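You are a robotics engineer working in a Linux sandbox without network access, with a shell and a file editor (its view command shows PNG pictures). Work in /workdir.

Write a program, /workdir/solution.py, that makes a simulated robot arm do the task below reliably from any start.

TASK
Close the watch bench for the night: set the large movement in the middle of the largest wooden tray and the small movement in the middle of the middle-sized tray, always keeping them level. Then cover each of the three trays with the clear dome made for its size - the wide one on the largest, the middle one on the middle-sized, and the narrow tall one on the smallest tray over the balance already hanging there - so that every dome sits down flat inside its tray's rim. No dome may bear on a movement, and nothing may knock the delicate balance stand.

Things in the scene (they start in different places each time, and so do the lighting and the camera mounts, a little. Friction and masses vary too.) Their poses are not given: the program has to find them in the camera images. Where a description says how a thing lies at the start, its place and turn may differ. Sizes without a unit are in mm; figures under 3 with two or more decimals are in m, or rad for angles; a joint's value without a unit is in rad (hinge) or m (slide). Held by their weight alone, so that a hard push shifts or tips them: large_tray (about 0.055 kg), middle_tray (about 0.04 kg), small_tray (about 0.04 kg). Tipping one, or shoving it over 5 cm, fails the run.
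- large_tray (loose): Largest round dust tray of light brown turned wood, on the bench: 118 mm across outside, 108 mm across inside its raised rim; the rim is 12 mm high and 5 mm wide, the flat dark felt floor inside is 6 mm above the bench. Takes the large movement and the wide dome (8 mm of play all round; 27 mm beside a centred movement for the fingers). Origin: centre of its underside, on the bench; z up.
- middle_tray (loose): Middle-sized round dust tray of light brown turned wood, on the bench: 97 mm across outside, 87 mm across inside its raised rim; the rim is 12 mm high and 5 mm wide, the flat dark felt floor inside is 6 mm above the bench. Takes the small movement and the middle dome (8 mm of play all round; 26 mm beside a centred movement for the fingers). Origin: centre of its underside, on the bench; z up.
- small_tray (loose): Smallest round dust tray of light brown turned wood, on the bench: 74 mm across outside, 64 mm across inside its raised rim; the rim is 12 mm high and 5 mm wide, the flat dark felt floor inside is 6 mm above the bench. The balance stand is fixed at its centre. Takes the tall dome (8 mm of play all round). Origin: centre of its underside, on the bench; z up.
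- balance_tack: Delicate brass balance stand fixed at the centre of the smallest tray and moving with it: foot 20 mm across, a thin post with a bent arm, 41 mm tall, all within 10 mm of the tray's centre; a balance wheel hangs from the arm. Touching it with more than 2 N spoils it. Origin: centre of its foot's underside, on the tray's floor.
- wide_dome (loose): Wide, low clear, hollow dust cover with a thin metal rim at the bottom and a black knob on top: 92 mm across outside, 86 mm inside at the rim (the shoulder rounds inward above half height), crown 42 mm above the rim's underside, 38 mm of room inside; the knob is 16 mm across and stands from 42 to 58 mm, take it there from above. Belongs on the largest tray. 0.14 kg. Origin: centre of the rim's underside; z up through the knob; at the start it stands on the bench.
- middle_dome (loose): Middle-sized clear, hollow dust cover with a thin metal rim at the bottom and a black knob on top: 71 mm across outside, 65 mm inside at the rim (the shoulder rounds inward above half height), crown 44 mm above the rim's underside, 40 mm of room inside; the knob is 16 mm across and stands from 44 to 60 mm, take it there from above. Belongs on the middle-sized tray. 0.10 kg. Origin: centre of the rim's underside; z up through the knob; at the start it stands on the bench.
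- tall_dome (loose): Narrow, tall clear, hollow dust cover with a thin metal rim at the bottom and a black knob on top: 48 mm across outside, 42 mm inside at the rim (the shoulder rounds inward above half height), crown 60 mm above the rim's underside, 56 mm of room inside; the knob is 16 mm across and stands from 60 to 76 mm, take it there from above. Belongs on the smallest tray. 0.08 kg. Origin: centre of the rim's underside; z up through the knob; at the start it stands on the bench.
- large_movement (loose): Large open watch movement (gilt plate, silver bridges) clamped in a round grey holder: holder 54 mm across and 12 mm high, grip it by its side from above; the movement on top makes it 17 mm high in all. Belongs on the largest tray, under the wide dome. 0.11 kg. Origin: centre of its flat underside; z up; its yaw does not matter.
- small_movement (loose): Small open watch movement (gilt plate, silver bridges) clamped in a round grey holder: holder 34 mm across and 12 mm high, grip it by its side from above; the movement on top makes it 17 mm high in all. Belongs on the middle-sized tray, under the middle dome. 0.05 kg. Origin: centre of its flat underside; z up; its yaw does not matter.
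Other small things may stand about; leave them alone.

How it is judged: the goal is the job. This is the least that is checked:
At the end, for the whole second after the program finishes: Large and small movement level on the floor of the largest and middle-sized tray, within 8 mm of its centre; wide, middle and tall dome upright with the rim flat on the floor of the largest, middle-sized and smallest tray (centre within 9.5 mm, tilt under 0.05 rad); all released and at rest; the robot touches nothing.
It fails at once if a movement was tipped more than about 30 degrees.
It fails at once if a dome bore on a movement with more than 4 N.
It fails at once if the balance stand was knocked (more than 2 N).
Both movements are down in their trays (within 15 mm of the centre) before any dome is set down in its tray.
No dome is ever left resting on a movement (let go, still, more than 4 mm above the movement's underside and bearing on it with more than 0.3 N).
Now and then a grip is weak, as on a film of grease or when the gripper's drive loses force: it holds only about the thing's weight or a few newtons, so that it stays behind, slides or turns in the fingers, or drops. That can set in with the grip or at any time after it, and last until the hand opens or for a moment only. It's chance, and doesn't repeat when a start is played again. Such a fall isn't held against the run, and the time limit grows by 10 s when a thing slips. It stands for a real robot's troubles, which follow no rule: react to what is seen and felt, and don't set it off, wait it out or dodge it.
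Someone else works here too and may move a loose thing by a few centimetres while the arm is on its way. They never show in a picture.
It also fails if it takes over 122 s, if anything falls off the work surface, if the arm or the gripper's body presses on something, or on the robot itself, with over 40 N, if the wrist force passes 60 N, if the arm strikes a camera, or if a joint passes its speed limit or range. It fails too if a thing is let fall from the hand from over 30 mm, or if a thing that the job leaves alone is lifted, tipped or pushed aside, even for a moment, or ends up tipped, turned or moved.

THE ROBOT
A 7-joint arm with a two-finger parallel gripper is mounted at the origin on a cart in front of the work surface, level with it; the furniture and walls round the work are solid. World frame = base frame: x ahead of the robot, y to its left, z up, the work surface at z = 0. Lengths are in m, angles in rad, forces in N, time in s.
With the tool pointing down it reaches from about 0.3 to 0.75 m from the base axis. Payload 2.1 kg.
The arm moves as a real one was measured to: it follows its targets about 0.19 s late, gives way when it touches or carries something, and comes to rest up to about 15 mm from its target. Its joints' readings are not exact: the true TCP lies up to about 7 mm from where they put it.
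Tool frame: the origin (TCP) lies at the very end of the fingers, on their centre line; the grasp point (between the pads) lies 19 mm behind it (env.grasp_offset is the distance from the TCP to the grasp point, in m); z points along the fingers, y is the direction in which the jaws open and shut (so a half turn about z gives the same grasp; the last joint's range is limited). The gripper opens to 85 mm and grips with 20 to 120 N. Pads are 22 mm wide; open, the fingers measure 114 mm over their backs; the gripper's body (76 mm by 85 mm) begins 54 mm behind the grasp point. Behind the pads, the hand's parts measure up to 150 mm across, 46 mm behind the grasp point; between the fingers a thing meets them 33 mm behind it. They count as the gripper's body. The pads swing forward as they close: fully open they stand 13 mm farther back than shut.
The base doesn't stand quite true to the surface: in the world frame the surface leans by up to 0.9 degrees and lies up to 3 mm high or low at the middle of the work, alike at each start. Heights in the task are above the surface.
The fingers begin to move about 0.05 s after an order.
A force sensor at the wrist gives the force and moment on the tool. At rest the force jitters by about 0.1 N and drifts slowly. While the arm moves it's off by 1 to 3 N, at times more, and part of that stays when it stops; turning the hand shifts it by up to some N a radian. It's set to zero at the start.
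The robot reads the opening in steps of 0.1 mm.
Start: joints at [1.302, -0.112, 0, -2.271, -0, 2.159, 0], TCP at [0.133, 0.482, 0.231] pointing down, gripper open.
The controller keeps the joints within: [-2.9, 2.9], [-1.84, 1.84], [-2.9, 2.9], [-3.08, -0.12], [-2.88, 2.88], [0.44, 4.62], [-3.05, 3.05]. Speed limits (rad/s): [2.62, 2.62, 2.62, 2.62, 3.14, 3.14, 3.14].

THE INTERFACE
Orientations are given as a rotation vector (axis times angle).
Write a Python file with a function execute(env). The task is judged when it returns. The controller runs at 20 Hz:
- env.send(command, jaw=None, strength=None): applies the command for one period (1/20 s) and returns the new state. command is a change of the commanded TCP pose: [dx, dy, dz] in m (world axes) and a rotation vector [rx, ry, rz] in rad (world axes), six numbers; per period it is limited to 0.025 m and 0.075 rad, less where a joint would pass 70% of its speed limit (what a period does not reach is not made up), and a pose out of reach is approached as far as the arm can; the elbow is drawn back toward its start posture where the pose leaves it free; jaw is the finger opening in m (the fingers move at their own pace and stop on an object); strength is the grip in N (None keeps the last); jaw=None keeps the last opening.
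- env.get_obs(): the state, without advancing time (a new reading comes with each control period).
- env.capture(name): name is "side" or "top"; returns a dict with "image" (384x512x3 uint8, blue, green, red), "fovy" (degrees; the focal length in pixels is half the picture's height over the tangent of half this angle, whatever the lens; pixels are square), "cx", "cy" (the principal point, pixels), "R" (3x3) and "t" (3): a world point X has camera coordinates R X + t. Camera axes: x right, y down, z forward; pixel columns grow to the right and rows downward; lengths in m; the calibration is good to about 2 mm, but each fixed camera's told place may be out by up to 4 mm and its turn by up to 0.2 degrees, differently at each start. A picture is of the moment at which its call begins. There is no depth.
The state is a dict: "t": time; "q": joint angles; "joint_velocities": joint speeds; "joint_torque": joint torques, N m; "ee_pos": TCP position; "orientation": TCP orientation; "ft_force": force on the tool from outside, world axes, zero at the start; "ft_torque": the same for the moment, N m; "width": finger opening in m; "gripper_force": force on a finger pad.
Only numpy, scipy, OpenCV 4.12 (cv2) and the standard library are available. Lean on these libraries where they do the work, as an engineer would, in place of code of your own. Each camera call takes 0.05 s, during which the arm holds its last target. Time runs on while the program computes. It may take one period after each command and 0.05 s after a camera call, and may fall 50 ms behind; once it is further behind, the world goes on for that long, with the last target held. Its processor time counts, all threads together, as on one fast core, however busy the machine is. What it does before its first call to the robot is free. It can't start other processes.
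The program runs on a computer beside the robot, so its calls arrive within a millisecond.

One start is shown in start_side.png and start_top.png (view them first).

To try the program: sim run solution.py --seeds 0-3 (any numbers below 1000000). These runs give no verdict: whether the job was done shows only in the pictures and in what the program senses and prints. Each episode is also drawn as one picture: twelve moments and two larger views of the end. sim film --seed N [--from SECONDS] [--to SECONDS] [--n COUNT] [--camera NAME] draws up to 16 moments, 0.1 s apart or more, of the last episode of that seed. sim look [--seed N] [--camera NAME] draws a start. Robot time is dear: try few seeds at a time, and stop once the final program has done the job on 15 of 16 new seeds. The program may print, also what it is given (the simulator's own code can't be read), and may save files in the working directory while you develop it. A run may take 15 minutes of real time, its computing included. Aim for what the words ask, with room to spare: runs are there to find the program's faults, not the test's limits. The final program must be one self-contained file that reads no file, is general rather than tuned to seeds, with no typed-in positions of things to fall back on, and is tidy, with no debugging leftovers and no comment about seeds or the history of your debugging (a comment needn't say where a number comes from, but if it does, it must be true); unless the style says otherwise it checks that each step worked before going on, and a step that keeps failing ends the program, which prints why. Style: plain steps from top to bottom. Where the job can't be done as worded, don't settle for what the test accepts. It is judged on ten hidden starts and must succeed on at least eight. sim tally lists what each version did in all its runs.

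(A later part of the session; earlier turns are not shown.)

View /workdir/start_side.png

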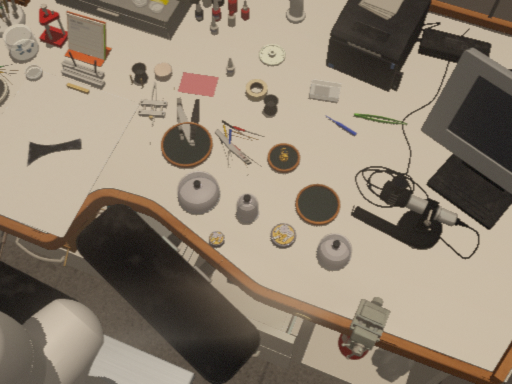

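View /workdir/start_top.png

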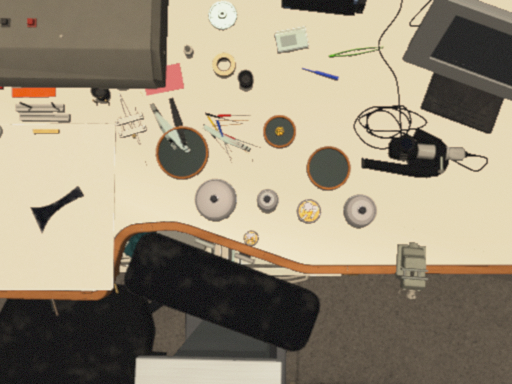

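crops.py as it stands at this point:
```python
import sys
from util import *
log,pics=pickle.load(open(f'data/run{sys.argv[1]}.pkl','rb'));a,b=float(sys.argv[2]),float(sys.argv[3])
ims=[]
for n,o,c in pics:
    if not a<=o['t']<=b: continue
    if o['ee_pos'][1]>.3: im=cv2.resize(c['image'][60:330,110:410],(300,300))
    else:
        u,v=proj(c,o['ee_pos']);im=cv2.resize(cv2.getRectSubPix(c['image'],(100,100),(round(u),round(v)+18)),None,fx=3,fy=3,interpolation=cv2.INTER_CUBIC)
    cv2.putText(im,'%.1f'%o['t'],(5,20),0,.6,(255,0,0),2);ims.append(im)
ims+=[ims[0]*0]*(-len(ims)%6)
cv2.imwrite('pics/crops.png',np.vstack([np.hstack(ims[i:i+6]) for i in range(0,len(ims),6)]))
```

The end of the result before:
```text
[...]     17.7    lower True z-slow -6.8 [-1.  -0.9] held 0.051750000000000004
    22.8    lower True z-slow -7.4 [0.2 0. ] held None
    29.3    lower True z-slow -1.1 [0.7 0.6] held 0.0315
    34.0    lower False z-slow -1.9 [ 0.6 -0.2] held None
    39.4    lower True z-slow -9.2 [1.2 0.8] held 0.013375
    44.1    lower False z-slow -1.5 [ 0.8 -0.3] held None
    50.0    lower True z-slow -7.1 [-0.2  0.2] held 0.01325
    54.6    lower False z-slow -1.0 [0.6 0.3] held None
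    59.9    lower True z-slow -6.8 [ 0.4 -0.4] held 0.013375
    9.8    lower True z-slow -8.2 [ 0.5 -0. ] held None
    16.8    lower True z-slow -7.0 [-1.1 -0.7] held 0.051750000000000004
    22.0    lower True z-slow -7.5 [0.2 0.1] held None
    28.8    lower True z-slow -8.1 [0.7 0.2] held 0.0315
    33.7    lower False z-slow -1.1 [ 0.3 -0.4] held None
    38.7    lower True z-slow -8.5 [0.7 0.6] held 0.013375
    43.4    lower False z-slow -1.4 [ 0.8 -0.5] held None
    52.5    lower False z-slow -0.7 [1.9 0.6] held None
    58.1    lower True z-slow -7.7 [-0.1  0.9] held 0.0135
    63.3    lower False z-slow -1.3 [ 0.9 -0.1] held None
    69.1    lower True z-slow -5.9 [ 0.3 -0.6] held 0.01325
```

```bash
cd /workdir; python3 - <<'E'
import pickle,numpy as np
np.set_printoptions(precision=1,suppress=True,linewidth=200)
for r,a,b in((3,35.5,41),(5,23.5,30),(6,43.4,45)):
    log,_=pickle.load(open(f'data/run{r}.pkl','rb'));print(r)
    for l in [l for l in log if a<l['t']<b][::(1 if r==6 else 2)]:print('%.2f'%l['t'],l['ee_pos']*1e3,l['ft_force'],'%.2f %.1f'%(l['width']*1e3,l['gripper_force']))
E
python3 crops.py 3 33 57; cp pics/crops.png pics/a.png; python3 crops.py 5 20 31;  cp pics/crops.png pics/b.png; python3 crops.py 6 41 60; python3 -c "
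import cv2,numpy as np
cv2.imwrite('pics/crops.png',np.vstack([cv2.imread('pics/%s.png'%n) for n in('a','b','crops')]))"
```

View /workdir/pics/crops.png

```text
3
35.53 [ 534.  -116.6   63.7] [-0.3  0.   0.2] 42.00 0.0
35.63 [ 534.1 -116.6   63.8] [ 0.1 -0.3  0.1] 42.00 0.0
35.73 [ 534.2 -116.5   63.9] [ 0.3 -0.1 -0.1] 36.12 0.0
35.83 [ 534.2 -116.5   63.8] [ 0.3 -0.3  0.1] 21.25 0.0
35.93 [ 534.6 -116.5   64.1] [-0.  -0.2  0.6] 13.50 48.7
36.03 [ 534.6 -116.5   64. ] [-0.3 -0.2  0.7] 13.50 48.7
36.13 [ 534.6 -116.5   64. ] [-0.2 -0.3  0.5] 13.50 48.7
36.23 [ 535.3 -116.6   64.5] [-0.3 -0.1 -1. ] 13.38 48.7
36.33 [ 538.1 -117.    67.7] [-0.   0.2 -2. ] 13.38 48.7
36.43 [ 540.1 -116.9   77.5] [-0.4 -0.5 -2.3] 15.50 6.9
36.53 [ 541.  -116.4   95. ] [ 0.7 -0.5 -1.7] 12.88 48.8
36.63 [ 541.1 -115.9  116.6] [-0.3 -0.3 -0.2] 12.88 48.7
36.73 [ 539.5 -115.9  136.5] [-0.1 -0.1 -0.1] 12.88 48.8
36.83 [ 536.7 -116.1  150.9] [-0.9  0.   0.4] 12.88 48.8
36.93 [ 534.7 -116.4  158.3] [-0.  -0.5  0.4] 12.88 48.8
37.03 [ 534.6 -116.8  159.7] [-0.5 -0.1 -1.1] 12.88 48.8
37.13 [ 538.9 -117.5  161. ] [-0.9 -0.  -1.2] 12.88 48.8
37.23 [ 551.5 -119.5  164.2] [-1.3  1.  -1.6] 12.88 48.8
37.33 [ 571.  -122.7  167.7] [ 0.3  0.5 -0.2] 12.88 48.8
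37.43 [ 593.2 -126.7  168.7] [ 0.4 -1.   0.3] 12.88 48.8
37.53 [ 615.6 -131.   166.6] [ 0.3 -0.1 -0.1] 12.88 48.8
37.63 [ 636.9 -135.2  163. ] [ 1.  -0.6 -0.7] 12.88 48.8
37.73 [ 656.1 -138.8  159.5] [ 1.4 -0.3 -0.8] 12.88 48.8
37.83 [ 671.1 -141.5  157.3] [ 1.2 -0.7 -0.9] 12.88 48.8
37.93 [ 680.3 -143.2  156.2] [ 1.2  0.2 -1.3] 12.88 48.8
38.03 [ 684.  -143.8  156.6] [ 0.3 -0.4 -1. ] 12.88 48.8
38.13 [ 685.3 -144.   159. ] [-0.1 -0.2 -1.1] 12.88 48.8
38.23 [ 686.6 -144.1  162. ] [ 0.1 -0.5 -0.7] 12.88 48.8
38.38 [ 688.  -144.   164.4] [ 0.1 -0.2 -0.9] 12.88 48.8
38.48 [ 688.  -143.9  163.6] [ 0.2 -0.2 -0.2] 12.88 48.8
38.58 [ 687.  -143.5  159.1] [ 0.3 -0.2  0.4] 12.88 48.8
38.68 [ 686.1 -143.   150.6] [-0.2 -0.4 -0.3] 12.88 48.8
38.78 [ 688.  -143.   139.8] [-0.8  0.1 -0.6] 12.88 48.8
38.93 [ 690.8 -143.2  126.3] [-0.6 -0.4 -1.8] 12.88 48.8
39.03 [ 691.1 -143.2  123.6] [ 0.  -0.  -1.3] 12.88 48.8
39.13 [ 692.4 -143.5  124.2] [ 0.4 -0.1 -0.5] 12.88 48.8
39.23 [ 693.8 -143.7  124.3] [ 0.   0.  -0.3] 12.88 48.8
39.33 [ 694.5 -143.8  121.7] [ 0.4 -0.2  0.1] 12.88 48.8
39.43 [ 694.2 -143.6  114.6] [ 0.4 -1.1 -0.1] 12.88 48.8
39.53 [ 693.2 -143.3  105.4] [-0.5 -0.1 -0.7] 12.88 48.8
39.63 [ 692.5 -143.    97. ] [ 0.3  0.1 -1.1] 12.88 48.8
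39.73 [ 692.4 -142.9   91.3] [-0.3 -0.1 -1. ] 12.88 48.8
39.83 [ 692.5 -142.9   87.8] [-0.2 -0.2 -1.1] 12.88 48.8
39.93 [ 692.5 -142.9   85.3] [-0.2 -0.2 -0.5] 12.88 48.8
40.03 [ 692.3 -142.9   82.7] [-0.1 -0.4 -0.2] 12.88 48.8
40.13 [ 692.  -142.8   79.8] [ 0.  -0.6 -0.9] 12.88 48.8
40.23 [ 691.8 -142.7   76.7] [-0.1  0.2 -0.8] 12.88 48.8
40.33 [ 692.1 -142.5   74.4] [-0.7  0.1  3. ] 12.88 49.3
40.43 [ 692.4 -142.4   74.5] [-1.1  0.1  3.3] 12.88 49.2
40.53 [ 692.2 -142.5   73.9] [ 0.1 -0.3 -0.1] 26.12 0.0
40.63 [ 692.2 -142.7   73.9] [-0.2 -0.3 -0.1] 40.88 0.0
40.73 [ 692.1 -142.8   73.9] [-0.  -0.4 -0.2] 42.00 0.0
40.83 [ 692.1 -142.8   73.9] [-0.1 -0.1 -0. ] 42.00 0.0
40.93 [ 692.2 -142.7   73.9] [-0.1 -0.2 -0.2] 42.00 0.0
5
23.52 [481.2 -18.3  -0.9] [ 0.1 -0.   0.1] 56.00 0.0
23.62 [481.5 -18.3  -0.5] [ 0.1 -0.2 -0.1] 56.00 0.0
23.73 [481.3 -18.3   0.3] [-0.  -0.4 -0.2] 56.00 0.0
23.82 [480.9 -18.2   1.3] [ 0.3 -0.2 -0.2] 56.00 0.0
23.93 [480.6 -18.2   2.2] [ 0.4 -0.3 -0.2] 56.00 0.0
24.02 [480.5 -18.1   2.8] [ 0.2 -0.6 -0.1] 56.00 0.0
24.12 [480.3 -18.1   3. ] [ 0.4 -0.6 -0.1] 56.00 0.0
24.23 [479.8 -18.1   2.9] [ 0.2 -0.3 -0.2] 56.00 0.0
24.32 [478.9 -18.1   2.7] [ 0.3 -0.2 -0.2] 56.00 0.0
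24.43 [478.1 -18.1   2.6] [ 0.4 -0.  -0.2] 42.75 0.0
24.52 [478.  -18.    3.4] [ 0.3 -0.2 -0.5] 31.50 49.6
24.62 [477.9 -18.    4.2] [ 0.5 -0.3 -0.7] 31.50 49.5
24.73 [477.2 -17.9   3.9] [ 0.2 -0.4 -1. ] 31.50 49.5
24.82 [476.8 -17.8   4.6] [ 0.6 -0.2 -1.6] 31.50 49.5
24.93 [476.4 -17.6   9.9] [ 0.2 -0.2 -2.1] 31.50 49.5
25.02 [477.2 -17.   22.4] [ 0.6 -0.4 -1.5] 31.50 49.5
25.12 [478.8 -16.4  40.9] [ 1.  -0.4 -0.1] 31.50 49.5
25.23 [480.  -16.   61.7] [ 0.6 -0.7 -0.4] 31.50 49.5
25.32 [480.1 -16.2  80.8] [ 0.8  0.1 -0.1] 31.50 49.5
25.43 [479.3 -17.   95.3] [0.6 0.4 0.1] 31.50 49.5
25.52 [478.4 -17.9 103.2] [ 0.2 -0.  -0. ] 31.50 49.5
25.62 [478.2 -19.5 105. ] [ 0.3  0.3 -0.6] 31.50 49.5
25.73 [480.4 -23.4 105.2] [-0.6  1.1 -0.8] 31.50 49.5
25.82 [491.  -31.3 107.5] [-1.3  0.4 -0.7] 31.50 49.5
25.93 [510.2 -43.5 110.9] [-0.9  0.8  0.1] 31.50 49.5
26.02 [533.7 -58.6 112.6] [-0.2 -0.2  0.6] 33.50 6.2
26.12 [557.9 -74.6 111.1] [-0.8  0.3 -0.2] 30.00 52.7
26.23 [582.  -90.3 107.4] [0.2 0.1 0. ] 29.38 49.4
26.32 [ 605.6 -105.   103.7] [ 0.6  0.3 -0.5] 29.38 49.4
26.43 [ 627.7 -118.1  101.2] [ 1.5 -0.6 -2. ] 29.38 49.4
26.52 [ 646.6 -128.7   99.9] [ 1.3 -0.2 -1.4] 29.38 49.4
26.62 [ 660.7 -136.6   99.2] [ 1.4 -0.5 -1.2] 29.38 49.4
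26.73 [ 669.  -140.9   98.4] [ 0.8 -1.1 -0.6] 29.38 49.4
26.82 [ 672.2 -141.9   98.1] [ 0.2 -0.7 -0.7] 29.38 49.4
26.93 [ 674.1 -141.1   99.4] [ 0.4  0.  -0.6] 29.38 49.4
27.02 [ 676.5 -139.3  102. ] [ 0.9 -0.1 -0.8] 29.38 49.4
27.12 [ 678.8 -137.9  104.2] [ 0.8 -0.3 -0.2] 29.38 49.4
27.27 [ 680.7 -137.8  104.7] [ 0.3 -0.  -0.5] 29.38 49.4
27.38 [ 680.9 -138.3  103.1] [ 0.4 -0.2 -0.3] 29.38 49.4
27.48 [ 680.  -138.    98.8] [ 1.  -0.2  0.1] 29.38 49.4
27.57 [ 678.6 -136.8   90.8] [ 0.5 -0.4 -0. ] 29.38 49.4
27.68 [ 679.6 -135.7   80.4] [ 0.8 -0.5 -0.1] 29.38 49.4
27.82 [ 682.1 -135.1   67.1] [ 0.4 -0.1 -1.6] 29.38 49.4
27.93 [ 683.1 -135.4   64.3] [ 0.7  0.1 -1.4] 29.38 49.4
28.02 [ 684.8 -136.2   65.9] [ 0.3 -0.3  0.1] 29.38 49.4
28.12 [ 686.4 -136.8   66.9] [ 0.1 -0.3 -0.3] 29.38 49.4
28.23 [ 687.  -136.8   65.5] [ 0.6 -0.   0.2] 29.38 49.4
28.32 [ 687.4 -136.5   60.5] [ 0.8 -0.2  0.2] 29.38 49.4
28.43 [ 687.5 -136.2   52.6] [ 1.3 -0.6 -0.5] 29.38 49.4
28.52 [ 687.2 -136.1   44. ] [ 0.2  0.1 -0.8] 29.38 49.4
28.62 [ 686.9 -136.2   36.6] [ 0.1 -0.5 -1. ] 29.38 49.4
28.73 [ 686.8 -136.3   31.3] [ 0.2 -0.4 -0.6] 29.38 49.4
28.82 [ 686.6 -136.3   27.6] [ 0.4 -0.5 -0.7] 29.38 49.4
28.93 [ 686.3 -136.2   24.8] [ 0.3 -0.5 -0.6] 29.38 49.4
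29.02 [ 685.9 -136.1   22.3] [ 0.3 -0.  -0.7] 29.38 49.4
29.12 [ 685.6 -135.9   19.7] [ 0.5 -0.  -0.8] 29.38 49.4
29.23 [ 685.3 -135.8   17. ] [-0.9  0.3  6.5] 29.38 50.3
29.32 [ 685.6 -135.9   16.9] [-0.1  0.1  2.7] 29.38 50.1
29.43 [ 685.6 -135.9   16.3] [ 0.4 -0.3 -0.2] 42.62 0.0
29.52 [ 685.6 -135.9   16.3] [ 0.5 -0.2 -0.1] 47.38 0.0
29.62 [ 685.7 -135.9   16.3] [ 0.3 -0.2  0.1] 47.38 0.0
29.73 [ 685.7 -135.8   16.3] [ 0.3 -0.5  0.2] 47.38 0.0
29.82 [ 686.1 -135.9   17.2] [-0.2 -0.3 -0.8] 47.38 0.0
29.93 [ 688.6 -136.3   23.2] [ 0.1 -0.6 -0.9] 47.38 0.0
6
43.42 [552.6 -49.5  49.2] [ 0.2 -0.1  0.1] 42.00 0.0
43.47 [552.6 -49.6  49.2] [ 0.5 -0.2  0.2] 42.00 0.0
43.52 [552.7 -49.6  49.1] [ 0.5 -0.3 -0. ] 36.12 0.0
43.57 [552.7 -49.6  49. ] [0.5 0.  0.1] 28.75 0.0
43.62 [552.7 -49.7  48.9] [ 0.5 -0.2  0.2] 21.25 0.0
43.67 [552.7 -49.6  48.9] [-0.3 -0.8  4.3] 14.00 36.6
43.72 [553.  -49.7  49. ] [-0.1  0.1  1.4] 13.38 48.7
43.77 [553.  -49.7  49. ] [-0.1  0.   1.4] 13.38 48.7
43.82 [553.  -49.7  49. ] [-0.1 -0.2  1.5] 13.38 48.7
43.87 [553.  -49.7  49. ] [-0.2  0.1  1.6] 13.38 48.8
43.92 [553.  -49.7  49. ] [ 0.5  0.1 -0.2] 14.75 17.8
43.97 [553.  -49.7  49. ] [ 0.1 -0.1 -0.2] 15.50 5.7
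44.02 [553.3 -49.8  49.3] [-0.2 -0.1 -0.4] 15.62 4.3
44.07 [554.3 -49.9  50.1] [ 0.2  0.1 -1.5] 15.62 4.1
44.12 [555.8 -50.   52.3] [ 0.2  0.4 -1.4] 15.62 3.5
44.17 [557.  -50.2  56.3] [ 0.3 -0.2 -1.4] 15.62 2.4
44.22 [557.9 -50.5  62.3] [ 0.3 -0.1 -1.4] 14.88 0.0
44.27 [558.5 -50.9  70.4] [ 1.   0.4 -1.3] 6.75 0.0
44.32 [558.9 -51.3  80.2] [ 0.2 -0.7 -1.4] 0.50 0.0
44.37 [559.2 -51.7  91. ] [0.2 0.1 0. ] 6.38 0.0
44.42 [559.3 -52.  101.4] [ 0.7 -0.3  1.3] 13.75 0.0
44.47 [559.2 -52.2 110. ] [0.3 0.7 1.4] 21.25 0.0
44.52 [559.1 -52.3 116.4] [-0.2 -0.2  1.1] 22.75 0.0
44.57 [559.1 -52.3 120.4] [-0.1  0.1  1.1] 22.75 0.0
44.62 [559.  -52.2 122.4] [ 0.4 -0.1  1.1] 22.75 0.0
44.67 [558.9 -52.1 122.8] [ 0.4 -0.2  0.3] 22.75 0.0
44.72 [558.3 -51.9 122.3] [ 0.8 -0.   0.4] 22.75 0.0
44.77 [557.  -51.8 121.1] [ 1.  -0.2  0.1] 22.75 0.0
44.82 [555.4 -51.6 119.6] [ 0.8 -0.2 -0.6] 22.75 0.0
44.87 [554.  -51.3 118.7] [ 0.3 -0.3 -0.7] 22.75 0.0
44.92 [553.1 -51.  118.5] [ 0.3 -0.2 -0.7] 22.75 0.0
44.97 [552.4 -50.7 119. ] [ 0.3 -0.5 -0.5] 22.75 0.0
```

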